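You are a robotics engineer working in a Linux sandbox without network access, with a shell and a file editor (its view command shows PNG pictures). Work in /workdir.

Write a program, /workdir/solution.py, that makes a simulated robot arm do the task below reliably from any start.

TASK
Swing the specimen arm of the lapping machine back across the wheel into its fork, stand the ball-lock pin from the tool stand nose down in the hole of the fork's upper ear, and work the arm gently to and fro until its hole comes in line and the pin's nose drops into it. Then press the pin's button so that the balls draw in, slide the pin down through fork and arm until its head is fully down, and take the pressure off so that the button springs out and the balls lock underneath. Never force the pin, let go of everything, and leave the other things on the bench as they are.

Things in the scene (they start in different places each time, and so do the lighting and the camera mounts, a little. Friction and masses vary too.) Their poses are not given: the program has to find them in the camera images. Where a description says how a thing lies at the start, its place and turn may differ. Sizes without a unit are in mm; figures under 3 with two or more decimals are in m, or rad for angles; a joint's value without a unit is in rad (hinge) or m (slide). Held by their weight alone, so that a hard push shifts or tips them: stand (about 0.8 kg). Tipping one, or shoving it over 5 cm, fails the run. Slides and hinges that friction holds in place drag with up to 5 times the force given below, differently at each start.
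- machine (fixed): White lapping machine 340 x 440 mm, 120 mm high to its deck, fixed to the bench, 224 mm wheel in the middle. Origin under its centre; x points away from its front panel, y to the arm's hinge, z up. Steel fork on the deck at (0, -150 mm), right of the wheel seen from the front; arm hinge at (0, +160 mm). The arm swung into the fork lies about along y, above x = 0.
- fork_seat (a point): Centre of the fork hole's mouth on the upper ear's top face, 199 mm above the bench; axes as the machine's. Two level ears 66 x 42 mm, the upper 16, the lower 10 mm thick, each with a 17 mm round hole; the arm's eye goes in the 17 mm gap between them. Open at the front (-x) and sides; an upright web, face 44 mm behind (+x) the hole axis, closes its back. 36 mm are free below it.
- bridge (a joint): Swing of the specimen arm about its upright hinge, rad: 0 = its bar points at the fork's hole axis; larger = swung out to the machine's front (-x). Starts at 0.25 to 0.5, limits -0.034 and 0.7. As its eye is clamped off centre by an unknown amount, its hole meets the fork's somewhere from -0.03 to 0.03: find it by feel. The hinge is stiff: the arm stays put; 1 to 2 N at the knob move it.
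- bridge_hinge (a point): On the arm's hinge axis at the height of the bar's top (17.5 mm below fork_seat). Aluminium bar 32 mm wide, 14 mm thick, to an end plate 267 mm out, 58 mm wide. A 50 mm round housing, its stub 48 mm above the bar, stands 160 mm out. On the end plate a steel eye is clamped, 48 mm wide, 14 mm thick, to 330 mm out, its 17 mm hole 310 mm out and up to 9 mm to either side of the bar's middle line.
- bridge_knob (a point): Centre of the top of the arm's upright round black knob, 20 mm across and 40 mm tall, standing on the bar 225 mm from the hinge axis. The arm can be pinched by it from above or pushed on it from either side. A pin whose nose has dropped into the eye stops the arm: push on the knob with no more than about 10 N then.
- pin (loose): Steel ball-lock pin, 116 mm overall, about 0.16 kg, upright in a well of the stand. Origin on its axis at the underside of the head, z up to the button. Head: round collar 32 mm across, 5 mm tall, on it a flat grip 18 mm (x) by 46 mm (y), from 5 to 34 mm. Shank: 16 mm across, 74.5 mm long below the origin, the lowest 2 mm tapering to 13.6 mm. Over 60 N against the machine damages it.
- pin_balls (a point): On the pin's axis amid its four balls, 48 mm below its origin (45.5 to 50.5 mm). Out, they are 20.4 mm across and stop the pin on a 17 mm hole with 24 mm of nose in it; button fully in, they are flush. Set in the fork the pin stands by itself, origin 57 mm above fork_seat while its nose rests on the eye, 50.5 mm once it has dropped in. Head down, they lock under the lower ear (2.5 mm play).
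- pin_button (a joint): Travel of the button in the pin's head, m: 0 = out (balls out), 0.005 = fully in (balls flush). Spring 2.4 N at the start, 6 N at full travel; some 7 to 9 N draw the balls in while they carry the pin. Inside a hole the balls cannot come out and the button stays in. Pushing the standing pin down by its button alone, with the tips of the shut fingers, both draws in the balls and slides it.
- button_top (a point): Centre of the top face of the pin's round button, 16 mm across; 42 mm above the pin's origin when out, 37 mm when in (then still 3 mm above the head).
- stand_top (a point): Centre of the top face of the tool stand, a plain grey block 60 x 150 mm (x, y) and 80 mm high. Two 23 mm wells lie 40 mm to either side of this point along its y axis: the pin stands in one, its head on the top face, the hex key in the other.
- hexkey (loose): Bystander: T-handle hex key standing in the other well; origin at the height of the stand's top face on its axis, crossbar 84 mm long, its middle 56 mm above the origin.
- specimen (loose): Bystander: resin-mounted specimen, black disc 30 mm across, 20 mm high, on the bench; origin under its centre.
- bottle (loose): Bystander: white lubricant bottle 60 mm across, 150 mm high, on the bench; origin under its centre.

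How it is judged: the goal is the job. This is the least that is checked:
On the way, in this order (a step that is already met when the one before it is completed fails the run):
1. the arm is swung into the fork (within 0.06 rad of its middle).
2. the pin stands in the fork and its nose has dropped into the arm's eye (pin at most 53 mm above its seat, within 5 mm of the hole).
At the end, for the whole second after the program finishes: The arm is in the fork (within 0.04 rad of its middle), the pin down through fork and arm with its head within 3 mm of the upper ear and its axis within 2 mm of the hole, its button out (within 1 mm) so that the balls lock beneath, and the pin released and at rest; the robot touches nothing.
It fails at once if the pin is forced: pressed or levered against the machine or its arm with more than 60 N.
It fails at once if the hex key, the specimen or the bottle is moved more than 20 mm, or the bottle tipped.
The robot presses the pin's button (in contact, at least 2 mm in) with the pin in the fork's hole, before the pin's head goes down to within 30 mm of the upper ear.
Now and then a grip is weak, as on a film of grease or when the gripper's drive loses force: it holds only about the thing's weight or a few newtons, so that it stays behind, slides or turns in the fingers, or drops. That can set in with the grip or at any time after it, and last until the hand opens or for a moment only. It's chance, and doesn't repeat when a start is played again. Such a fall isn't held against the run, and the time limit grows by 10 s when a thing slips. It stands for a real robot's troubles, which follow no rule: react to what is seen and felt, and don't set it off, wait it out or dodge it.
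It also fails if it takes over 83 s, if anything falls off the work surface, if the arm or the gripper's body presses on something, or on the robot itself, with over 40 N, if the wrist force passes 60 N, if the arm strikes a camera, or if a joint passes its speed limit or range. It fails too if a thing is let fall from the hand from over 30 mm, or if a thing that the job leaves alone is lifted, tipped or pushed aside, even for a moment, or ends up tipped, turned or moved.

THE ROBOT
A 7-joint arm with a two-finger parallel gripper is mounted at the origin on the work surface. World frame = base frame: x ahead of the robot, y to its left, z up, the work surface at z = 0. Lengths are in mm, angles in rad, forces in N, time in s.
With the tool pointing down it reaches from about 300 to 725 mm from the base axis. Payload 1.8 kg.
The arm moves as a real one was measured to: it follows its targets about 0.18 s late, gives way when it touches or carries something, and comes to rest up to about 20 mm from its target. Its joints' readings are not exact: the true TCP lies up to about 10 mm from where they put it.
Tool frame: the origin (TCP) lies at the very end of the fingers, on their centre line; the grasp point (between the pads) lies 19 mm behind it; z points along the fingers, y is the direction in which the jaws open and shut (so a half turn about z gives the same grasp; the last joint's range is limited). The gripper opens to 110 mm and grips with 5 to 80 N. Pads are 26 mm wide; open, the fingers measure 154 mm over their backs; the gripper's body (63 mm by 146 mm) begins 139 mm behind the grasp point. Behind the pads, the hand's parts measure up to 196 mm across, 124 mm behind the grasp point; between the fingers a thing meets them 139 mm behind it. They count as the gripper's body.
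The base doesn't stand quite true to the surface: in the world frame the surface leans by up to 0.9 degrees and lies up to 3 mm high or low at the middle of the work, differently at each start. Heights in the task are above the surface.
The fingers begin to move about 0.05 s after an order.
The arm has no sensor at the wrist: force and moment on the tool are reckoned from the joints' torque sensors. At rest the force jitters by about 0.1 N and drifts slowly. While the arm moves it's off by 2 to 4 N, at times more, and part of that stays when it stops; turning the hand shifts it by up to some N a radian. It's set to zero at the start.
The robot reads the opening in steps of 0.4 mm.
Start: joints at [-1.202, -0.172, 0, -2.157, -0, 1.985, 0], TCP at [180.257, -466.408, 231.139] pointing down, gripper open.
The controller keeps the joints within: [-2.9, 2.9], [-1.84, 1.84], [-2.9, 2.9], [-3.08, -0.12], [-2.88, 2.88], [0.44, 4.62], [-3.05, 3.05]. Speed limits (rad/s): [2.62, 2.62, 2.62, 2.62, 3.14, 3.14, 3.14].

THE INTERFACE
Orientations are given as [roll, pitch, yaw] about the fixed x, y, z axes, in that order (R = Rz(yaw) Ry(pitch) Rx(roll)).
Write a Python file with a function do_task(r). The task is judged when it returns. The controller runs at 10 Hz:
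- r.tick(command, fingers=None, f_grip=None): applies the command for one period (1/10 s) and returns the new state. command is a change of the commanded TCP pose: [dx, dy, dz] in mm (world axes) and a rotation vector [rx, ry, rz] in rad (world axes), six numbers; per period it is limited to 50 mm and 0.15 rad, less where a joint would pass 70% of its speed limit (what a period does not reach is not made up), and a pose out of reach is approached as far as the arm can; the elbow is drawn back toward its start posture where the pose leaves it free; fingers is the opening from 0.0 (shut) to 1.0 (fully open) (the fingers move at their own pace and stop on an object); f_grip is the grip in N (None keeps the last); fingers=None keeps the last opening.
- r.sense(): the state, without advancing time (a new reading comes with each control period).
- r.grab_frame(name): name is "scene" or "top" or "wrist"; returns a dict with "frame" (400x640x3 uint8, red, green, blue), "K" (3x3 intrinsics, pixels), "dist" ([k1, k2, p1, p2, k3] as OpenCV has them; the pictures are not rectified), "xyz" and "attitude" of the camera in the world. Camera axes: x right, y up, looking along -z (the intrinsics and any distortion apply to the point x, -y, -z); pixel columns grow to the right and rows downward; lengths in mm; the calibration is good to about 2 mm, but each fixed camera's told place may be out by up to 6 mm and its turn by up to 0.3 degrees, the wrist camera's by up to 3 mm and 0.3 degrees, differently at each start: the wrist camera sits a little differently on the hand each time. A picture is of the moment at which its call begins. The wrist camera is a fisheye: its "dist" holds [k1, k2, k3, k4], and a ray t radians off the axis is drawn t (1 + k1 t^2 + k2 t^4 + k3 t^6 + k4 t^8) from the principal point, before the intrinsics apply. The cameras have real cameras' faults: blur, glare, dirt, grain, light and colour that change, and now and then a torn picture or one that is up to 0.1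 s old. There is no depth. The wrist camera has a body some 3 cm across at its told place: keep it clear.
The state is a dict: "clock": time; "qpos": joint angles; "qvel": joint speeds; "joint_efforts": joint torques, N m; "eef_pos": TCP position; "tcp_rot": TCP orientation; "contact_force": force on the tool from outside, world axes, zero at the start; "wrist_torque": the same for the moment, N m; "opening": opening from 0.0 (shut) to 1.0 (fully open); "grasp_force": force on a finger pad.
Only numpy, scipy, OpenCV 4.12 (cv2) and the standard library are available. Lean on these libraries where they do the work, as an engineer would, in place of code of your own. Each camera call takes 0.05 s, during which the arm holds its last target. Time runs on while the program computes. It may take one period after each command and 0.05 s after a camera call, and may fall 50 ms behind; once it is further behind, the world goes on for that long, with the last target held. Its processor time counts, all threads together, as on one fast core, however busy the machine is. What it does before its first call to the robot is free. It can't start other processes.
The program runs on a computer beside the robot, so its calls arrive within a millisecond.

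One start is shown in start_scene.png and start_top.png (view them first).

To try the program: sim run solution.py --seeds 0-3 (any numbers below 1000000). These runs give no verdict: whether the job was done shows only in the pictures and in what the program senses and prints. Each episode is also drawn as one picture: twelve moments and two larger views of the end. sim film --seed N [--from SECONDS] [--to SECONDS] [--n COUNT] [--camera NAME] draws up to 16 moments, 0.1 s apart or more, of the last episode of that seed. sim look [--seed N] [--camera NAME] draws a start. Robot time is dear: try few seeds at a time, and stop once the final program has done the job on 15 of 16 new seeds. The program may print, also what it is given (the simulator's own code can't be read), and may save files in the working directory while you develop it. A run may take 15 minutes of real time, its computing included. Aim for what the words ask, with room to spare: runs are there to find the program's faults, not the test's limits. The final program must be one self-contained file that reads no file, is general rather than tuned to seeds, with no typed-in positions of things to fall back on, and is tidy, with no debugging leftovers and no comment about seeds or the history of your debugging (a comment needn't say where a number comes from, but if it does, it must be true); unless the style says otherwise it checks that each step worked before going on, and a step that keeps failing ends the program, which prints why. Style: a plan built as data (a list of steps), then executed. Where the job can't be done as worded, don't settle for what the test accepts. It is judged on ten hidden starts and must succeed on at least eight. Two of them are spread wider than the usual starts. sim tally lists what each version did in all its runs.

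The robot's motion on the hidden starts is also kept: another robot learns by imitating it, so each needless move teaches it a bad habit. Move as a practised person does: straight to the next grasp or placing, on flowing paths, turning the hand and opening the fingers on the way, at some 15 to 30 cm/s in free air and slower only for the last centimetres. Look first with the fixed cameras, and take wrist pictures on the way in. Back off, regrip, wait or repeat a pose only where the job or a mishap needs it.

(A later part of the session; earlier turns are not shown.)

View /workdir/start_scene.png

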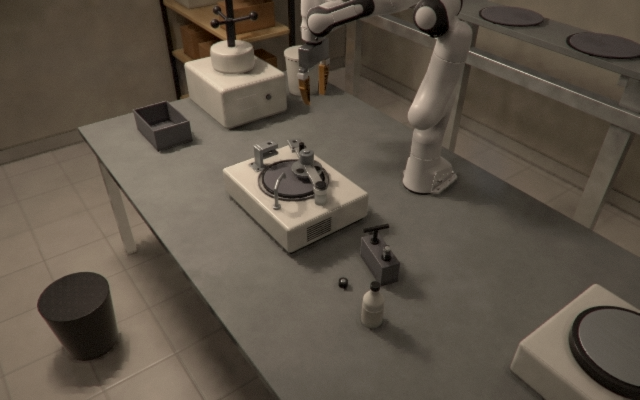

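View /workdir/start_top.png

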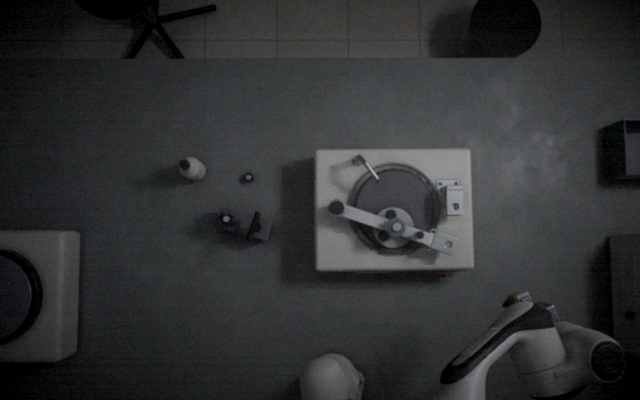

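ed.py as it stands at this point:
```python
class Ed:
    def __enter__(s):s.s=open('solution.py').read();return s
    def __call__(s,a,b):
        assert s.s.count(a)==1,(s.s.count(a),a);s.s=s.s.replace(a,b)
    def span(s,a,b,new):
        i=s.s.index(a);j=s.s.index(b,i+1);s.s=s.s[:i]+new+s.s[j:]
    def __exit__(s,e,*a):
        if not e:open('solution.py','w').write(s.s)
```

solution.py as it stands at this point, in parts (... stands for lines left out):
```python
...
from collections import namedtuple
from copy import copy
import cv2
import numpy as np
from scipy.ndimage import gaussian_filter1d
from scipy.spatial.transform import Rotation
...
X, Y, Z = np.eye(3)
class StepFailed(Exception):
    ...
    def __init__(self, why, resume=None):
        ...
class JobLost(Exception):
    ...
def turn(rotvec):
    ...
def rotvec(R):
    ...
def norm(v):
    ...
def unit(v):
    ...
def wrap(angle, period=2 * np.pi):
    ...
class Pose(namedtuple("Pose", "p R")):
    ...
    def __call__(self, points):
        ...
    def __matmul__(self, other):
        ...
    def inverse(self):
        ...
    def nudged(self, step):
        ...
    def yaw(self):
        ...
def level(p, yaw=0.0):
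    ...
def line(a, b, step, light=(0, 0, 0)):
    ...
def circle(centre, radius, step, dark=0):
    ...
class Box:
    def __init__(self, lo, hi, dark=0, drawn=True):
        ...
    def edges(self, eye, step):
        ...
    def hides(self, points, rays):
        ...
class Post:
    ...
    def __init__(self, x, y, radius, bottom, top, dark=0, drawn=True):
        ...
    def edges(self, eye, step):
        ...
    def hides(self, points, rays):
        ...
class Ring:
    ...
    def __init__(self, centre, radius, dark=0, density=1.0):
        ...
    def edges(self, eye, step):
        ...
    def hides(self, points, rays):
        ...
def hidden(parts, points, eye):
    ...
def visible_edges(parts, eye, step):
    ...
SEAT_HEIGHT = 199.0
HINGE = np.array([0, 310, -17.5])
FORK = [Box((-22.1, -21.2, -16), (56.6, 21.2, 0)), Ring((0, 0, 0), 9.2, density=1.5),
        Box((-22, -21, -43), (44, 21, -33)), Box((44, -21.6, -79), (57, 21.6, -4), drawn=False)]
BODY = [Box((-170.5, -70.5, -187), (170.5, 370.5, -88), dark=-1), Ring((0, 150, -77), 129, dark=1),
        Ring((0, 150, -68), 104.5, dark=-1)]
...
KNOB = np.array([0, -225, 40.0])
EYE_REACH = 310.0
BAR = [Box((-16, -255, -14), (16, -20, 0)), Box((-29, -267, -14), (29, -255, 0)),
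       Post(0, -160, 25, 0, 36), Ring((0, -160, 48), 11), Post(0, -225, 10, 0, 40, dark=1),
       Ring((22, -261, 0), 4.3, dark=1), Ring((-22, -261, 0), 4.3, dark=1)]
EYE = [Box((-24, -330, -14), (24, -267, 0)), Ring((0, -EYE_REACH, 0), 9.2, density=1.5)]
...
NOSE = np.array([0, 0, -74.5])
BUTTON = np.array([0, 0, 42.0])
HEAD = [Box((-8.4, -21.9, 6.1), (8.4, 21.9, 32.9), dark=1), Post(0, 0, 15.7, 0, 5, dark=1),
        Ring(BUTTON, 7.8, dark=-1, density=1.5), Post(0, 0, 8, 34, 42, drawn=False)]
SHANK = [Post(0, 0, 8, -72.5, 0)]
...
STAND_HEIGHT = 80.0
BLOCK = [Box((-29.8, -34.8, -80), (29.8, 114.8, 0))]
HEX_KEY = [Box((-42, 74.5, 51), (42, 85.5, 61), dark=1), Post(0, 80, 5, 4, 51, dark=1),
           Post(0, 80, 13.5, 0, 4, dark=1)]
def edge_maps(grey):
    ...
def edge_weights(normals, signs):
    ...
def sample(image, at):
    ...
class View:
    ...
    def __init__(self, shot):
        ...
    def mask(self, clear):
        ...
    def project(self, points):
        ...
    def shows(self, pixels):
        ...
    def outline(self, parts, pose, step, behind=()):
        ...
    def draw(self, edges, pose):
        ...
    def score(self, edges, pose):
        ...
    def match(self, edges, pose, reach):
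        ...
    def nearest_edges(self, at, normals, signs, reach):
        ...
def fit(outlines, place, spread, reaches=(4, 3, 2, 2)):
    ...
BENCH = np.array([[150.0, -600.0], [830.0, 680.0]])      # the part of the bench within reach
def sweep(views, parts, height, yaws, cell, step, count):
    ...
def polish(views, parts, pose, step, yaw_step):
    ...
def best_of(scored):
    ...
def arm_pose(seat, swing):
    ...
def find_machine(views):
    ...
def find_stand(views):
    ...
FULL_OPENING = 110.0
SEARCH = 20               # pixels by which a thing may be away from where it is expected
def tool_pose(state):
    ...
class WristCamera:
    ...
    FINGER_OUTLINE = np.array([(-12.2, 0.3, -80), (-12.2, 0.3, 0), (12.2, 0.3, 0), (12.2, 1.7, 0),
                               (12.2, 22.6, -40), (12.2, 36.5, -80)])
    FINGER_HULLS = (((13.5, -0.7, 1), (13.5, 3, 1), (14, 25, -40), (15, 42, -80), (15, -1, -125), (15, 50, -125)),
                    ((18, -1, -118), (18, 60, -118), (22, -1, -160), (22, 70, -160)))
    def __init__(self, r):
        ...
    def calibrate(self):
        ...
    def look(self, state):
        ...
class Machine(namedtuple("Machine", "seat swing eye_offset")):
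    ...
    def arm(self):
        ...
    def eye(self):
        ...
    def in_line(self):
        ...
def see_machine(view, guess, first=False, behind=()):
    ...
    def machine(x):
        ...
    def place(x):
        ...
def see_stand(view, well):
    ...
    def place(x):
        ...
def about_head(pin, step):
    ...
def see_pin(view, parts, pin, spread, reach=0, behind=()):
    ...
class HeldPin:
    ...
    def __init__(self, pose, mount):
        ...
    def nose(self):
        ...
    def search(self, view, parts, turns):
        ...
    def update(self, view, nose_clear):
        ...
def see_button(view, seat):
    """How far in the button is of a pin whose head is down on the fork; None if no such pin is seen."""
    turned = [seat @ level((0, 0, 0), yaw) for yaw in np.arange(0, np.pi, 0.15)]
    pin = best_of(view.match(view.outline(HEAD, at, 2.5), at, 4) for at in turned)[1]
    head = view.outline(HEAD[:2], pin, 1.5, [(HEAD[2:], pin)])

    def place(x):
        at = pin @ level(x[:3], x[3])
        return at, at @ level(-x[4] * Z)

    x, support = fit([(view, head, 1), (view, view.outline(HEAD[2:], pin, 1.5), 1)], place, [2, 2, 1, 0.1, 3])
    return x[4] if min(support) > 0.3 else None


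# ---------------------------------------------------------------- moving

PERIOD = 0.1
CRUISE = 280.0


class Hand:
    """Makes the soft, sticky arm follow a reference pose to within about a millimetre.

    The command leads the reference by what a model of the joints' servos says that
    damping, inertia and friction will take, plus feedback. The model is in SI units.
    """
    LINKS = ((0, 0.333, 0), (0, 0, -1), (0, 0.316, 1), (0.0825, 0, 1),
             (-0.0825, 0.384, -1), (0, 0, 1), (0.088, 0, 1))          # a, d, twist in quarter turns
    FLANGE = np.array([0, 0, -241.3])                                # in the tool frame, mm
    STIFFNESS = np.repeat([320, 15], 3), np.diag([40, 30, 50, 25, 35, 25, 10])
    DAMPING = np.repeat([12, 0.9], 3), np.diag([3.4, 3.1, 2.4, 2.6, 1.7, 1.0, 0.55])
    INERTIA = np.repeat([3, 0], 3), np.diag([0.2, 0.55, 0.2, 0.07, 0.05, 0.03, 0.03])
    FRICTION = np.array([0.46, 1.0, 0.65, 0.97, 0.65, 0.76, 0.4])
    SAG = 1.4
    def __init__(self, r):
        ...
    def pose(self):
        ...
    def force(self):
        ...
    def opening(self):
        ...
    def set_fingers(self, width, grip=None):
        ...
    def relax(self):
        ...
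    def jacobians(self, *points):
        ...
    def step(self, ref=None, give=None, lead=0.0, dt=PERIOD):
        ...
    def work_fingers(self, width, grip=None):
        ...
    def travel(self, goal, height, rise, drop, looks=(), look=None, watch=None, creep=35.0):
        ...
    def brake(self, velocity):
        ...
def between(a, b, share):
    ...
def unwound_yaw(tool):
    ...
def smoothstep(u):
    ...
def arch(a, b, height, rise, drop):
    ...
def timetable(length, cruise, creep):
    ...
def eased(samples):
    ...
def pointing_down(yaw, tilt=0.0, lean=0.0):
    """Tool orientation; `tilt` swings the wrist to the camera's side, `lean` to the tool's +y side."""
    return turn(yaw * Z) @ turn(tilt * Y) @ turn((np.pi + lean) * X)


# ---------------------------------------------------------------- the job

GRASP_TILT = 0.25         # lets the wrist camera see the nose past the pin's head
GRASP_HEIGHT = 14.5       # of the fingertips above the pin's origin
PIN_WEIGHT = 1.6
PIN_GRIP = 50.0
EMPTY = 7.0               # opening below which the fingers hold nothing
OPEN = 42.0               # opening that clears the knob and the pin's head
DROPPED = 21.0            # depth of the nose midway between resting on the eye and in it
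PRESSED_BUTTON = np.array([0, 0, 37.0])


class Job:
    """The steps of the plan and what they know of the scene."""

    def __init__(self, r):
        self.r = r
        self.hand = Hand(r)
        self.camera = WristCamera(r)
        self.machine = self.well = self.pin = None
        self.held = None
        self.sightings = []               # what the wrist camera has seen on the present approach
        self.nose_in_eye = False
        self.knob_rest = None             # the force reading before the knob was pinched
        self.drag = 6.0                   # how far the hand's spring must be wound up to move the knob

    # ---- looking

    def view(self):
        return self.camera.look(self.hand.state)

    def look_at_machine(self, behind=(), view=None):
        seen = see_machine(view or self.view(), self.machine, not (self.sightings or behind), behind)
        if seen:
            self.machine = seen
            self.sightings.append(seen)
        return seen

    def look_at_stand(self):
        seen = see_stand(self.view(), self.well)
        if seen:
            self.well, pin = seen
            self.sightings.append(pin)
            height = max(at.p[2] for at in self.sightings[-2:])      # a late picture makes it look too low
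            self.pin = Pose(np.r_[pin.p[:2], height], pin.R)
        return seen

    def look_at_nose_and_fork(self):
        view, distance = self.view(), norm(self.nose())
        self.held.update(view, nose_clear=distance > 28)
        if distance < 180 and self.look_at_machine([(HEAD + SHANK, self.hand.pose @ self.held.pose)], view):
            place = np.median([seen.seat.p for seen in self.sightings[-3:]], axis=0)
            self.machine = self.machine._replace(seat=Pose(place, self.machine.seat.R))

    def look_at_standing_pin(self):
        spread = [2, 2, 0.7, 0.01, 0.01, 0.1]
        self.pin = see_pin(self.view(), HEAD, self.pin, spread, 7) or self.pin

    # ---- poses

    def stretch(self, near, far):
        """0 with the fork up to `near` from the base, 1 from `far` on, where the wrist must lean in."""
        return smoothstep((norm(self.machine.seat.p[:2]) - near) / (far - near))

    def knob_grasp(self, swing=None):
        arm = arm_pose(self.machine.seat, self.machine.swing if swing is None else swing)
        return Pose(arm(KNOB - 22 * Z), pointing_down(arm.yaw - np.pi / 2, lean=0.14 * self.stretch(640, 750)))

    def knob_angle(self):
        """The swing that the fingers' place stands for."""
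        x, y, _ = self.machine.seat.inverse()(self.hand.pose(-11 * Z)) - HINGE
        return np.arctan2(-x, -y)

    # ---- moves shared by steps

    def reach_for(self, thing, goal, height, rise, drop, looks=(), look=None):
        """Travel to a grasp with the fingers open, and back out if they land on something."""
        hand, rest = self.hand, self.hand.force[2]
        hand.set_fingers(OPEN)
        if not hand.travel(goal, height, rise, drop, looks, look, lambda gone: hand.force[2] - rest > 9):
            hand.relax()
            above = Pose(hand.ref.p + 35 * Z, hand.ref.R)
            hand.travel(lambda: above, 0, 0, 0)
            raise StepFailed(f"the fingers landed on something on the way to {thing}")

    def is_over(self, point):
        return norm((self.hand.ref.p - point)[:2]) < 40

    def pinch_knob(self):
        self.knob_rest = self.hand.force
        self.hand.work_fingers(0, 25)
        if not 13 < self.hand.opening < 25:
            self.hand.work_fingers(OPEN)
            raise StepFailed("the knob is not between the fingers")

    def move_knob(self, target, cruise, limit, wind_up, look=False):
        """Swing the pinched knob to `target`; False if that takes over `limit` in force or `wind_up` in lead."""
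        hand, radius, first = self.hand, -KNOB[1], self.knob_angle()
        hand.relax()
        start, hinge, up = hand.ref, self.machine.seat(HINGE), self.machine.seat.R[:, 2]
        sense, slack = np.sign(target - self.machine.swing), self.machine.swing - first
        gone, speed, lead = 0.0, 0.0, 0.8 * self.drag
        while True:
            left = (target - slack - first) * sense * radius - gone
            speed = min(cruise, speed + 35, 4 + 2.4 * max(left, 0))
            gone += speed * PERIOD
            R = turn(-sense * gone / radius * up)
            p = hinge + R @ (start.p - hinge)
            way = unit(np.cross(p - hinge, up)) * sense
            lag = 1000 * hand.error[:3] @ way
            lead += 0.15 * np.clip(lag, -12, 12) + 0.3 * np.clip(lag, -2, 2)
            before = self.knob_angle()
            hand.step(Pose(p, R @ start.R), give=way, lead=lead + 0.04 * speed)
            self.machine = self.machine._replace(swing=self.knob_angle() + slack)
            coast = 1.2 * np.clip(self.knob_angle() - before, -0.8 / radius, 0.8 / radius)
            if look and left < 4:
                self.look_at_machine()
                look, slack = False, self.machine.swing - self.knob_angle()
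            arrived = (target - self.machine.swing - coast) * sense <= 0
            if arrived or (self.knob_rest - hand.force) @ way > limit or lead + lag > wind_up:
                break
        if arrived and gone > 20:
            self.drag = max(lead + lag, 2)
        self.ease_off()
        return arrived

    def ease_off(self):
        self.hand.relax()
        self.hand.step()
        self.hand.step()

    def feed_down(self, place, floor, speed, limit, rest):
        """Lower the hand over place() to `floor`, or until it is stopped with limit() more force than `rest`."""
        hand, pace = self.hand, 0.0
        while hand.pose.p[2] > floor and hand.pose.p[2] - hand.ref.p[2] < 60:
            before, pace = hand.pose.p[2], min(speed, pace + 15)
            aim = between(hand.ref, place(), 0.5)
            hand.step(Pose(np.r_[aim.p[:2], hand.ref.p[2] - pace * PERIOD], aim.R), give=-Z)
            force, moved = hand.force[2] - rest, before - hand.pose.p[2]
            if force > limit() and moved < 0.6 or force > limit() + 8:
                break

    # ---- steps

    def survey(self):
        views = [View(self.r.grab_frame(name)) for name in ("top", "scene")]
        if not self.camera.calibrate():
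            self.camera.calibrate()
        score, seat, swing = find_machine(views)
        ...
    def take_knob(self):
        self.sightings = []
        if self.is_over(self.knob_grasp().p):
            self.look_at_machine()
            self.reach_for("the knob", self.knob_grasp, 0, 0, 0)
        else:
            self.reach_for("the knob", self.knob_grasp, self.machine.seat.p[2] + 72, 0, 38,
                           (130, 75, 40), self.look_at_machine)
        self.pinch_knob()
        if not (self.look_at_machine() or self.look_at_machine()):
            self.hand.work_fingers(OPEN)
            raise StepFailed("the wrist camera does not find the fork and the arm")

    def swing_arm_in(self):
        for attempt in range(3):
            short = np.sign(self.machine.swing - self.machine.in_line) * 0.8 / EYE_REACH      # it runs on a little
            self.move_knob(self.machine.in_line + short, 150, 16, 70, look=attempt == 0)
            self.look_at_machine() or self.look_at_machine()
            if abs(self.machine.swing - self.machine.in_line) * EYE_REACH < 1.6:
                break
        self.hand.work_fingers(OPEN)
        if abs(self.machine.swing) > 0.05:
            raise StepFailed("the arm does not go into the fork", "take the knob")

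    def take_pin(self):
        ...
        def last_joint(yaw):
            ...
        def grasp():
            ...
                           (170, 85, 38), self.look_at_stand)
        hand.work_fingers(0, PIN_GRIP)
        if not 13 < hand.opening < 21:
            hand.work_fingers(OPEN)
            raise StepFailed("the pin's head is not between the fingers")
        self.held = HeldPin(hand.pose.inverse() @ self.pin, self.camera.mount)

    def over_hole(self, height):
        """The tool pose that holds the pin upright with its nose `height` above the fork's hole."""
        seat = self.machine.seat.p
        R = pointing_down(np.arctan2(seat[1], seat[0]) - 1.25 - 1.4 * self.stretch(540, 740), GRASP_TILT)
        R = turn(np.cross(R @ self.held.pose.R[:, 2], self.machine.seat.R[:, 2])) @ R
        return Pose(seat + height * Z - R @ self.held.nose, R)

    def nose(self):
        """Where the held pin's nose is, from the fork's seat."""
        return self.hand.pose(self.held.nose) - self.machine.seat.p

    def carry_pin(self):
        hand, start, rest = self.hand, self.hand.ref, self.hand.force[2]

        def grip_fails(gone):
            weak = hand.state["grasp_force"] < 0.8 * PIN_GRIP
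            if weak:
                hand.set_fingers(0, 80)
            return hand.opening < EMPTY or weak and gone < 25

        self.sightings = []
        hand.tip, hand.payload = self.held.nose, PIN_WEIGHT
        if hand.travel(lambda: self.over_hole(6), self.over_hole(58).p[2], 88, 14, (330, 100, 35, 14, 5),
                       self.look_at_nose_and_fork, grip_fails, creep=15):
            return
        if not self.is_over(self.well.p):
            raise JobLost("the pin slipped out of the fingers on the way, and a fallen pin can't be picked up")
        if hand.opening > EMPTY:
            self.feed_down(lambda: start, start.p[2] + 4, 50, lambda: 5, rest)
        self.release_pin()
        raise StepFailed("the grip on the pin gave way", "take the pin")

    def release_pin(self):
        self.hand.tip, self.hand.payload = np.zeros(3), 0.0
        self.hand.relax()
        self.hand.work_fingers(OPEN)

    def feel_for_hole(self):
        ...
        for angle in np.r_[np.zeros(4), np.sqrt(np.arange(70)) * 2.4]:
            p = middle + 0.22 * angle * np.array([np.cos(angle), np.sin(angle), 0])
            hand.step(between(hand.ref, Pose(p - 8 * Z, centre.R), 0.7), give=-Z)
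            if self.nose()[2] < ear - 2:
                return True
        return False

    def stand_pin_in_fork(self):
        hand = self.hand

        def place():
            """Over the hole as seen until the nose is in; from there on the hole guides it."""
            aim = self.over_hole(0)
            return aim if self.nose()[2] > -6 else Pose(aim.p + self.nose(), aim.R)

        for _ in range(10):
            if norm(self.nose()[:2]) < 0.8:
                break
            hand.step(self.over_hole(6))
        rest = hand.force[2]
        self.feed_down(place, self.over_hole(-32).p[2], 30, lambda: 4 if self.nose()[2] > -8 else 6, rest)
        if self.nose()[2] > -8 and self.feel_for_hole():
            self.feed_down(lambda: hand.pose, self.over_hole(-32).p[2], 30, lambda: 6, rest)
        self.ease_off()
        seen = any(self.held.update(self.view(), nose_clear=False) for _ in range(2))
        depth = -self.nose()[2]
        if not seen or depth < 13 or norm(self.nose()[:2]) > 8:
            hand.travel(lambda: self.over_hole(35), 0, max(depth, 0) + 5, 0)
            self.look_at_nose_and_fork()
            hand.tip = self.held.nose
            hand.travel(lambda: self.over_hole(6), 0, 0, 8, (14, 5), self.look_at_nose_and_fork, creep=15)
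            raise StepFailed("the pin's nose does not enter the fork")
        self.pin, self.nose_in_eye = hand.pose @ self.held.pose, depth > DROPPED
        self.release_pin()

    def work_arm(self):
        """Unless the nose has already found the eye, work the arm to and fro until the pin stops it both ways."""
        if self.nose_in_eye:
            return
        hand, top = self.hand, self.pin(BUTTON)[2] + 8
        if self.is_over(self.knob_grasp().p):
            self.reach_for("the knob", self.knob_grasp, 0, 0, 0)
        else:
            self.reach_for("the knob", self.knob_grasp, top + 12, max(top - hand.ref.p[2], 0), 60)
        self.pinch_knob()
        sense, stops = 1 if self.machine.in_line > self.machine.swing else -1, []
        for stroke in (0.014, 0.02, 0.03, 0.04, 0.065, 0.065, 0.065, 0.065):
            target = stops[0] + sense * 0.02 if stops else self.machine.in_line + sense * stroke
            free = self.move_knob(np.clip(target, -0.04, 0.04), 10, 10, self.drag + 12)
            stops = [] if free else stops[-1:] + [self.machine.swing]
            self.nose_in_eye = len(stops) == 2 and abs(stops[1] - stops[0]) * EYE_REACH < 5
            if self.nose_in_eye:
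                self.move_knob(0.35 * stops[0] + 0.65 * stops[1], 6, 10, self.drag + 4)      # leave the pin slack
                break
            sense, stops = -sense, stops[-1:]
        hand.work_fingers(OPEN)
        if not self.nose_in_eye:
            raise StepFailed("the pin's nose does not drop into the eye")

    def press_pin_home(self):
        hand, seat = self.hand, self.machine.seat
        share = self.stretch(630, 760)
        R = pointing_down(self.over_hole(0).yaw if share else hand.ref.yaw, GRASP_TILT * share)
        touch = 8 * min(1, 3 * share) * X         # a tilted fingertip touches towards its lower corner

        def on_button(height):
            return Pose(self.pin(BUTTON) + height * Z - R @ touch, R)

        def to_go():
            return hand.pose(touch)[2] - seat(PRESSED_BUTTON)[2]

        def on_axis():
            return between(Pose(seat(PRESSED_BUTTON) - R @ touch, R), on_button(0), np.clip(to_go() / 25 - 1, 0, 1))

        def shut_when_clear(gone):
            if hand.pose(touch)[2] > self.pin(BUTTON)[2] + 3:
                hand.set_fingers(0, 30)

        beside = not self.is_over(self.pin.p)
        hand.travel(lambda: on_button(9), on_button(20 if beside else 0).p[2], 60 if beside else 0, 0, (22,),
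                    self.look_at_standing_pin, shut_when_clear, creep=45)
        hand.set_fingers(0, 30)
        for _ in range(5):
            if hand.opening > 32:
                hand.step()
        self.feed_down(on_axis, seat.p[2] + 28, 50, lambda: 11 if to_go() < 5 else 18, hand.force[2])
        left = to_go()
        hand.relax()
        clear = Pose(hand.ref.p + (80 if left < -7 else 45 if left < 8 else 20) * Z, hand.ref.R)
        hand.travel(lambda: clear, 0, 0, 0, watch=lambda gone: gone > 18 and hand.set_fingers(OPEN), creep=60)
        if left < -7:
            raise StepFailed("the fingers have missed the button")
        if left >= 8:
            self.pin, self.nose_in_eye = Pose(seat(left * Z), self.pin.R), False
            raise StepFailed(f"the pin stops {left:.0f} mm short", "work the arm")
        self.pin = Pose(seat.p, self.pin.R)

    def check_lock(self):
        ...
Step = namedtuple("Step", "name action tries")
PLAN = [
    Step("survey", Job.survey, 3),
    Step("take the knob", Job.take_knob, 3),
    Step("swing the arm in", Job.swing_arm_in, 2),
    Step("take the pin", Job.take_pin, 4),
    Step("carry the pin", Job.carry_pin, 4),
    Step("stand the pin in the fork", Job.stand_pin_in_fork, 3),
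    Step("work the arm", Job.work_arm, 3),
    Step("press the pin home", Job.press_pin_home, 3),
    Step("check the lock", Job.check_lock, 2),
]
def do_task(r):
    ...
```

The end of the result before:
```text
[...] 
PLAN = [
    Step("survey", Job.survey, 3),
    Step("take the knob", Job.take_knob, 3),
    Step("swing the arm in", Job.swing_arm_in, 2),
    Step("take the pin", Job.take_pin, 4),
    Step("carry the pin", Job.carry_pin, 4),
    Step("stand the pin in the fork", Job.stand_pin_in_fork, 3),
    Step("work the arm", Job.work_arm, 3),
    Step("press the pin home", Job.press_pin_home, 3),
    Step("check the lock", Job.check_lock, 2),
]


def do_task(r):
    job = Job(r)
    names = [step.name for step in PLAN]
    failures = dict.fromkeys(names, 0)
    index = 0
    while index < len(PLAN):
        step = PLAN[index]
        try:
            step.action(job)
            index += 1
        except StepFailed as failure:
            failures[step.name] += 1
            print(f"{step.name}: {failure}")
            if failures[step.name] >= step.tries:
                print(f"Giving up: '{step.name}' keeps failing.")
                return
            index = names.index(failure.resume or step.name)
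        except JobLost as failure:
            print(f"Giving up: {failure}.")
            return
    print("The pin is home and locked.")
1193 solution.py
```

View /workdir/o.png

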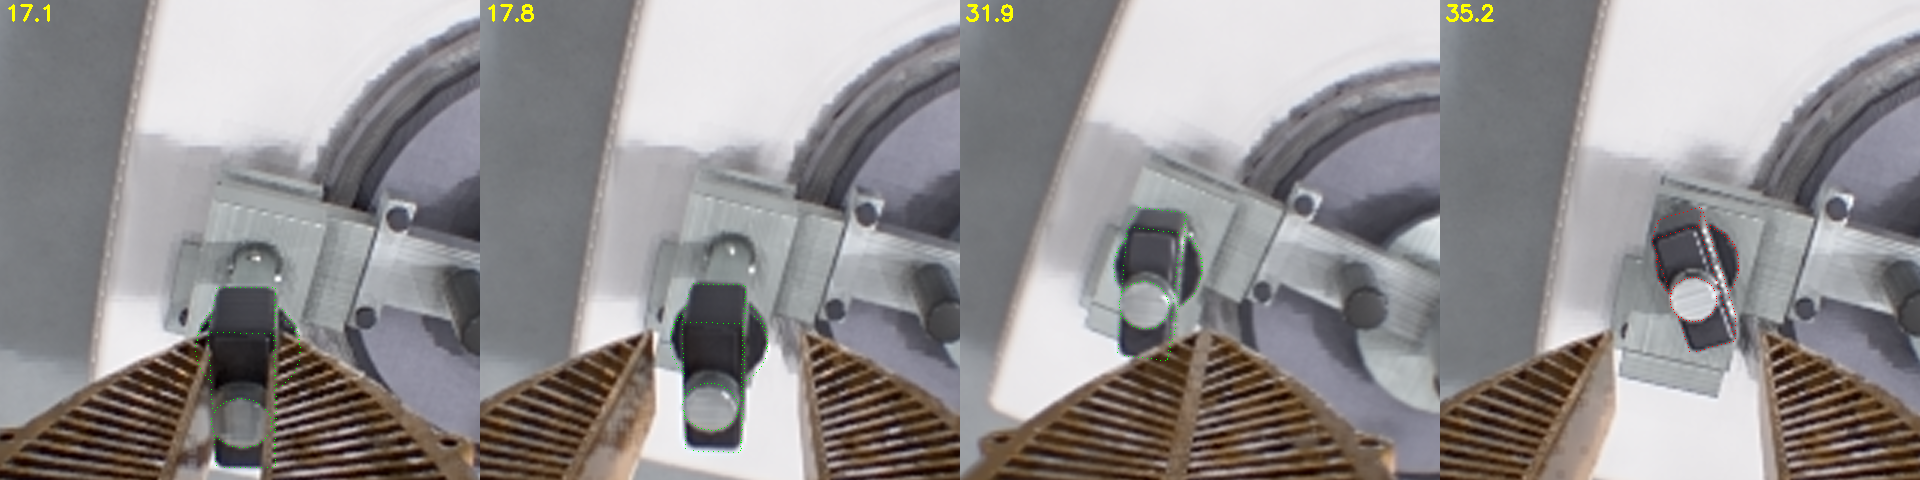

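```bash
cd /workdir; python3 - <<'E'
from ed import Ed
with Ed() as e:
    e('''    def knob_grasp(self, swing=None):
        arm = arm_pose(self.machine.seat, self.machine.swing if swing is None else swing)''','''    def knob_grasp(self):
        arm = self.machine.arm''')
    e("else stops[-1:] + [self","else stops + [self")
    e("            self.look_at_machine() or self.look_at_machine()\n","            if not self.look_at_machine():\n                self.look_at_machine()\n")
    i=e.s.index("    def over_hole");j=e.s.index("    def carry_pin");b=e.s[i:j];e.s=e.s[:i]+e.s[j:];e("    # ---- moves shared",b+"    # ---- moves shared")
    i=e.s.index("    def release_pin");j=e.s.index("    def stand_pin_in_fork");b=e.s[i:j];e.s=e.s[:i]+e.s[j:];e("    # ---- steps\n",b+"    # ---- steps\n")
    e("    # ---- moves shared by steps","    # ---- moves that the steps are made of")
    e("follow a reference pose to within about a millimetre.","follow a reference pose closely.")
    e("        hand.relax()\n        clear = Pose","        hand.relax()\n        clear = Pose")
    e("        beside = not self.is_over","        def open_when_clear(gone):\n            if gone > 18:\n                hand.set_fingers(OPEN)\n\n        beside = not self.is_over")
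    e("watch=lambda gone: gone > 18 and hand.set_fingers(OPEN)","watch=open_when_clear")
E
sim run solution.py --seeds 1000-1015 > final.txt; grep -v 'printed\|drawn' final.txt | sed 's/peaks (.*limit)//' | paste -sd' ' | sed 's/seed /\nseed /g'; cat > ends.py <<'E'
import re,cv2,numpy as np
P=re.findall(r'picture: (\S+)',open('final.txt').read());I=[]
for p in P:
    im=cv2.imread(p);a=np.hstack([cv2.resize(im[815:935,225:345],(270,270),interpolation=cv2.INTER_CUBIC),im[745:1015,700:1060]]);cv2.putText(a,p.split('_')[-1][:-4],(5,20),0,.6,(0,255,255),2);I.append(a)
I+=[I[0]*0]*(-len(I)%3);cv2.imwrite('o.png',np.vstack([np.hstack(I[i:i+3]) for i in range(0,len(I),3)]))
E
python3 ends.py
```

View /workdir/o.png

```text

seed 1000: ran (22.97 s, 0.52 s of it while the program computed)   : {'wrist_N': 13.68, 'joint_speed': 0.46}     The pin is home and locked. 
seed 1001: ran (21.88 s, 0.63 s of it while the program computed)   : {'wrist_N': 11.85, 'joint_speed': 0.34}     The pin is home and locked. 
seed 1002: ran (23.41 s, 0.56 s of it while the program computed)   : {'wrist_N': 14.48, 'joint_speed': 0.37}     The pin is home and locked. 
seed 1003: ran (22.23 s, 0.53 s of it while the program computed)   : {'wrist_N': 12.98, 'joint_speed': 0.35}     The pin is home and locked. 
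seed 1004: ran (23.03 s, 0.73 s of it while the program computed)   : {'wrist_N': 14.24, 'joint_speed': 0.4}     The pin is home and locked. 
seed 1005: ran (26.66 s, 0.61 s of it while the program computed)   : {'wrist_N': 14.01, 'joint_speed': 0.38}     The pin is home and locked. 
seed 1006: ran (22.55 s, 0.6 s of it while the program computed)   : {'wrist_N': 12.25, 'joint_speed': 0.41}     The pin is home and locked. 
seed 1007: ran (23.77 s, 0.62 s of it while the program computed)   : {'wrist_N': 12.81, 'joint_speed': 0.35}     carry the pin: the grip on the pin gave way     The pin is home and locked. 
seed 1008: ran (22.12 s, 0.57 s of it while the program computed)   : {'wrist_N': 14.51, 'joint_speed': 0.42}     The pin is home and locked. 
seed 1009: ran (22.02 s, 0.62 s of it while the program computed)   : {'wrist_N': 13.35, 'joint_speed': 0.38}     The pin is home and locked. 
seed 1010: ran (22.6 s, 0.6 s of it while the program computed)   : {'wrist_N': 11.0, 'joint_speed': 0.36}     The pin is home and locked. 
seed 1011: ran (21.2 s, 0.6 s of it while the program computed)   : {'wrist_N': 13.71, 'joint_speed': 0.4}     The pin is home and locked. 
seed 1012: ran (22.01 s, 0.61 s of it while the program computed)   : {'wrist_N': 12.94, 'joint_speed': 0.32}     The pin is home and locked. 
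seed 1013: ran (22.32 s, 0.62 s of it while the program computed)   : {'wrist_N': 14.8, 'joint_speed': 0.42}     The pin is home and locked. 
seed 1014: ran (21.62 s, 0.62 s of it while the program computed)   : {'wrist_N': 12.88, 'joint_speed': 0.32}     The pin is home and locked. 
seed 1015: ran (21.91 s, 0.51 s of it while the program computed)   : {'wrist_N': 14.27, 'joint_speed': 0.4}     The pin is home and locked. 16 run
```

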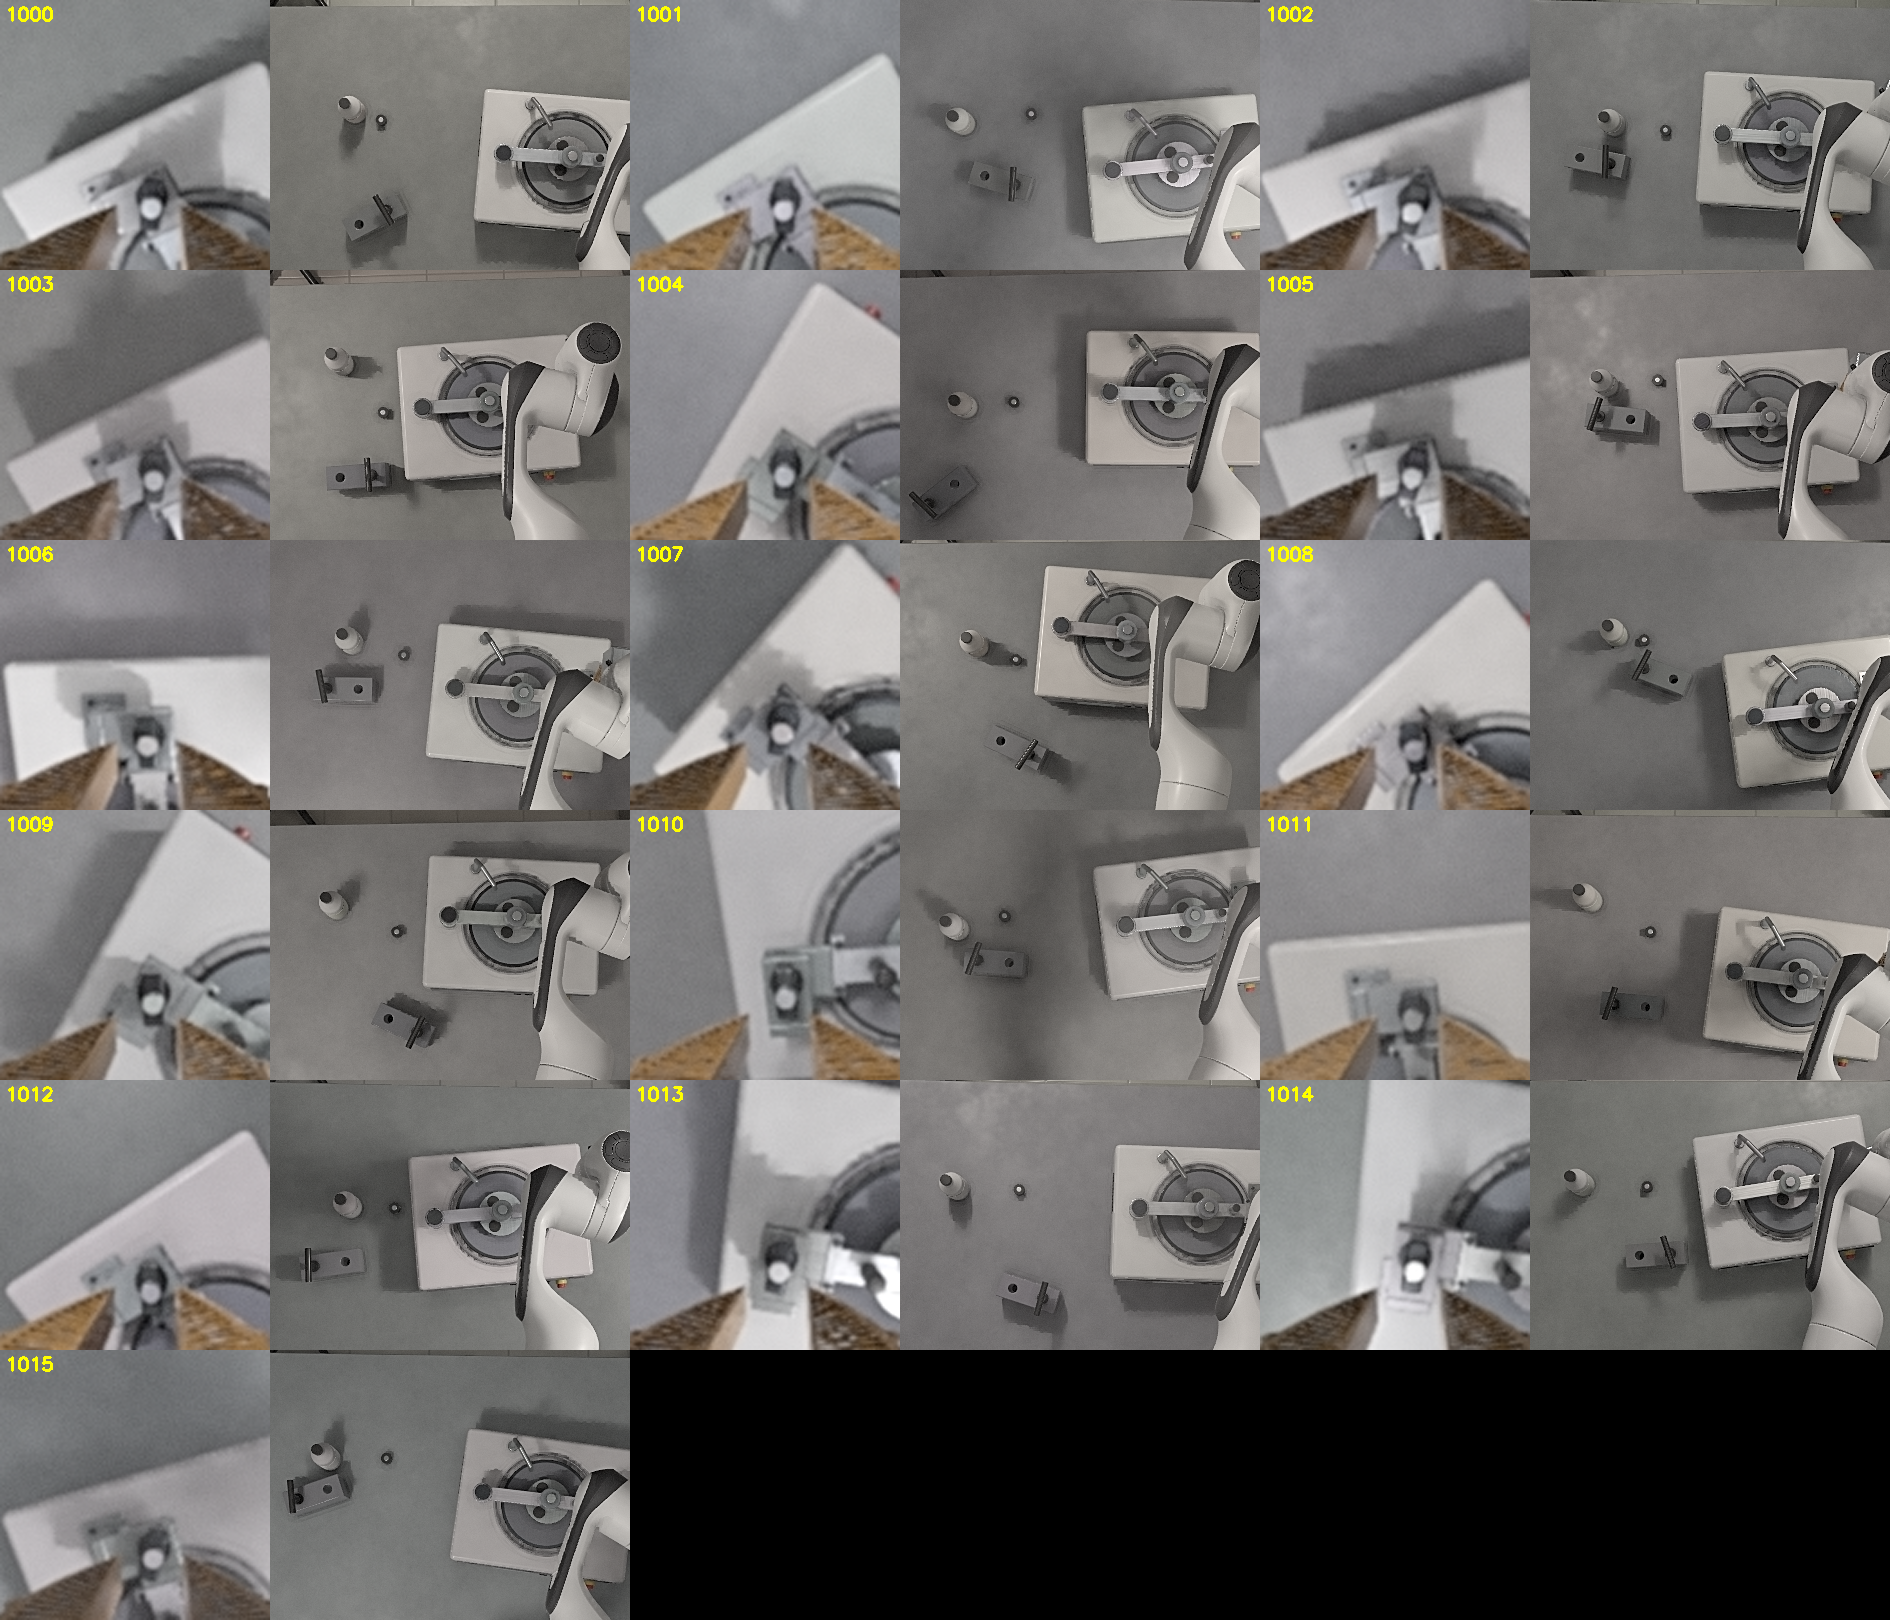

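```bash
cd /workdir; for s in 1002 1005 1006 1008 1010 1015; do sim film --seed $s --from 0 --to 21 --n 2 --camera top; done > f.txt; python3 - <<'E'
import re,cv2,numpy as np
I=[]
for p in re.findall(r'picture: (\S+)',open('f.txt').read()):
    im=cv2.imread(p);print(im.shape,end='');w=im.shape[0]*4//3;a,b=im[:,:w],im[:,w:2*w]
    I.append(cv2.resize(np.hstack([b,cv2.convertScaleAbs(cv2.absdiff(a,b),alpha=5)]),(960,360)))
cv2.imwrite('o.png',np.vstack([np.hstack(I[i:i+2]) for i in(0,2,4)]))
E
cp $(sim film --seed 1005 --from 4 --to 22 --n 16 --camera wrist | sed 's/picture: //') o2.png; sim tally | tail -22; grep -n -i "seed\|debug\|open(" solution.py
```

View /workdir/o.png

View /workdir/o2.png

```text
(450, 1200, 3)(450, 1200, 3)(450, 1200, 3)(450, 1200, 3)(450, 1200, 3)(450, 1200, 3)versions 1-3: 17 runs
version 4, dev.py: 1 runs, on seeds 3; peak wrist force 52 N, highest fall 0 mm, largest shift of a thing to be left alone 0 mm
version 5, dev.py: 1 runs, on seeds 3; peak wrist force 9 N, highest fall 0 mm, largest shift of a thing to be left alone 1 mm
version 6, dev.py: 2 runs, on seeds 3,8; peak wrist force 19 N, highest fall 3 mm, largest shift of a thing to be left alone 0 mm
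version 7, dev.py: 8 runs, on seeds 0-7; peak wrist force 20 N, highest fall 44 mm, largest shift of a thing to be left alone 0 mm
version 8, dev.py: 8 runs, on seeds 3-10; peak wrist force 14 N, highest fall 7 mm, largest shift of a thing to be left alone 0 mm
version 9, dev.py: 8 runs, on seeds 3-10; peak wrist force 18 N, highest fall 7 mm, largest shift of a thing to be left alone 0 mm
version 10, dev.py: 12 runs, on seeds 11-22; peak wrist force 15 N, highest fall 6 mm, largest shift of a thing to be left alone 0 mm
version 11, dev.py: 1 runs, on seeds 12; peak wrist force 13 N, highest fall 5 mm, largest shift of a thing to be left alone 0 mm
version 12, dev.py: 1 runs, on seeds 13; peak wrist force 19 N, highest fall 4 mm, largest shift of a thing to be left alone 0 mm
version 13, dev.py: 1 runs, on seeds 16; peak wrist force 13 N, highest fall 16 mm, largest shift of a thing to be left alone 0 mm
version 14, dev.py: 1 runs, on seeds 8; peak wrist force 13 N, highest fall 4 mm, largest shift of a thing to be left alone 0 mm
version 15, solution.py as it stands: 16 runs, on seeds 1000-1015; peak wrist force 15 N, highest fall 6 mm, largest shift of a thing to be left alone 1 mm
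```

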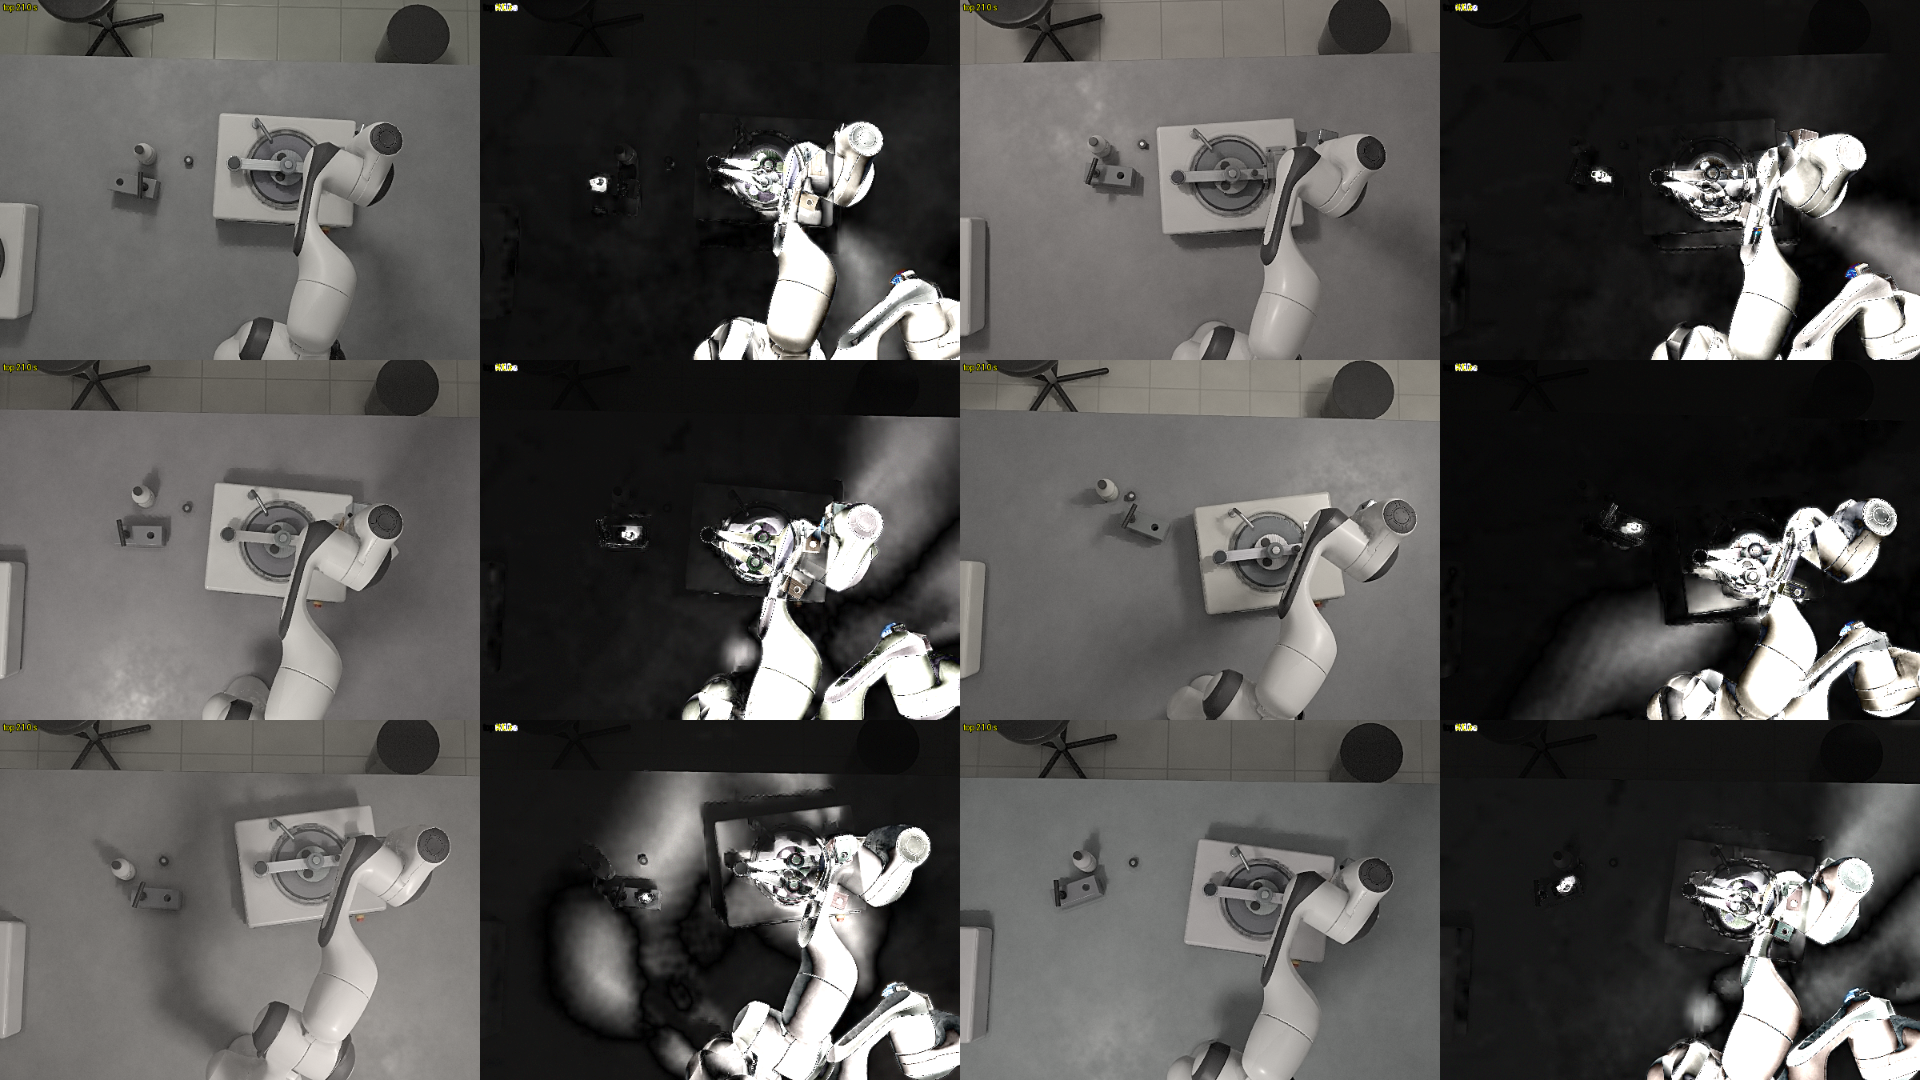

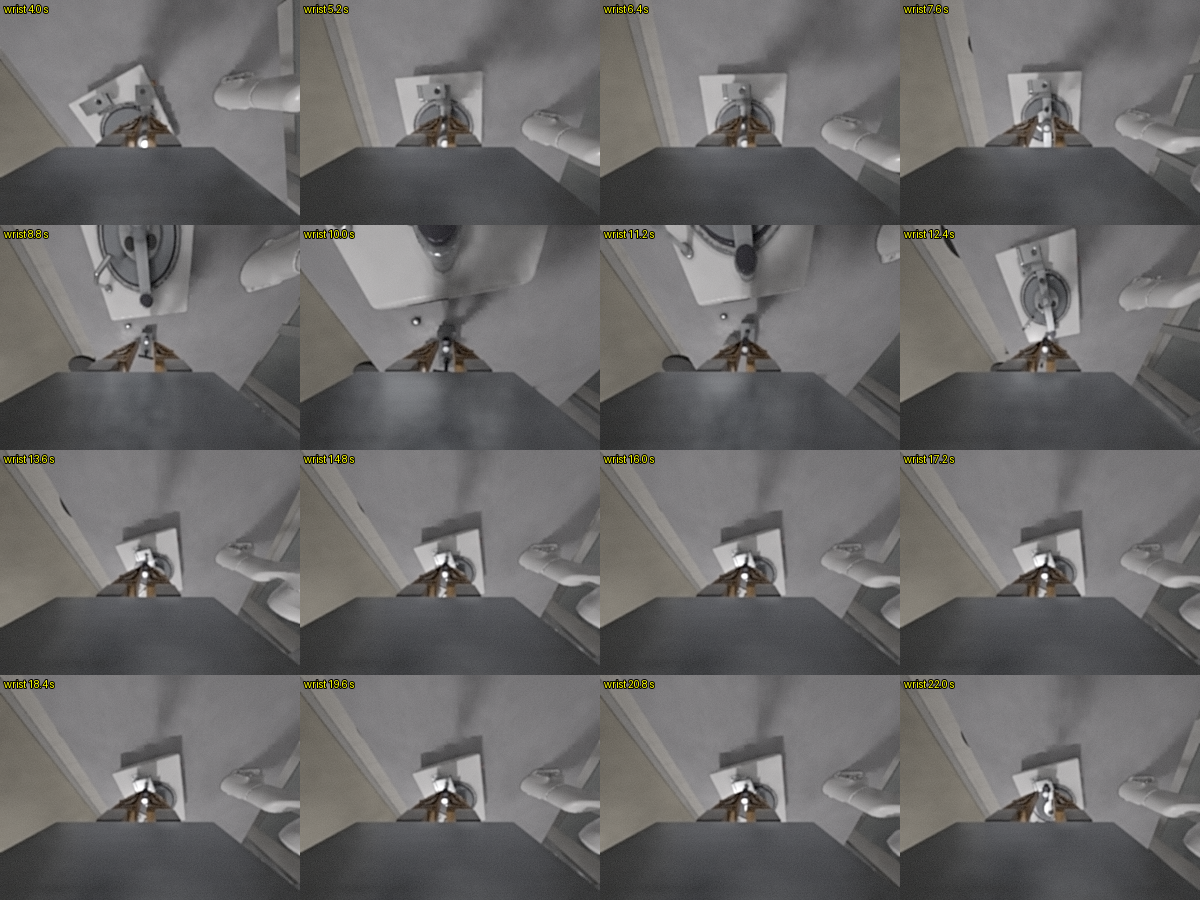

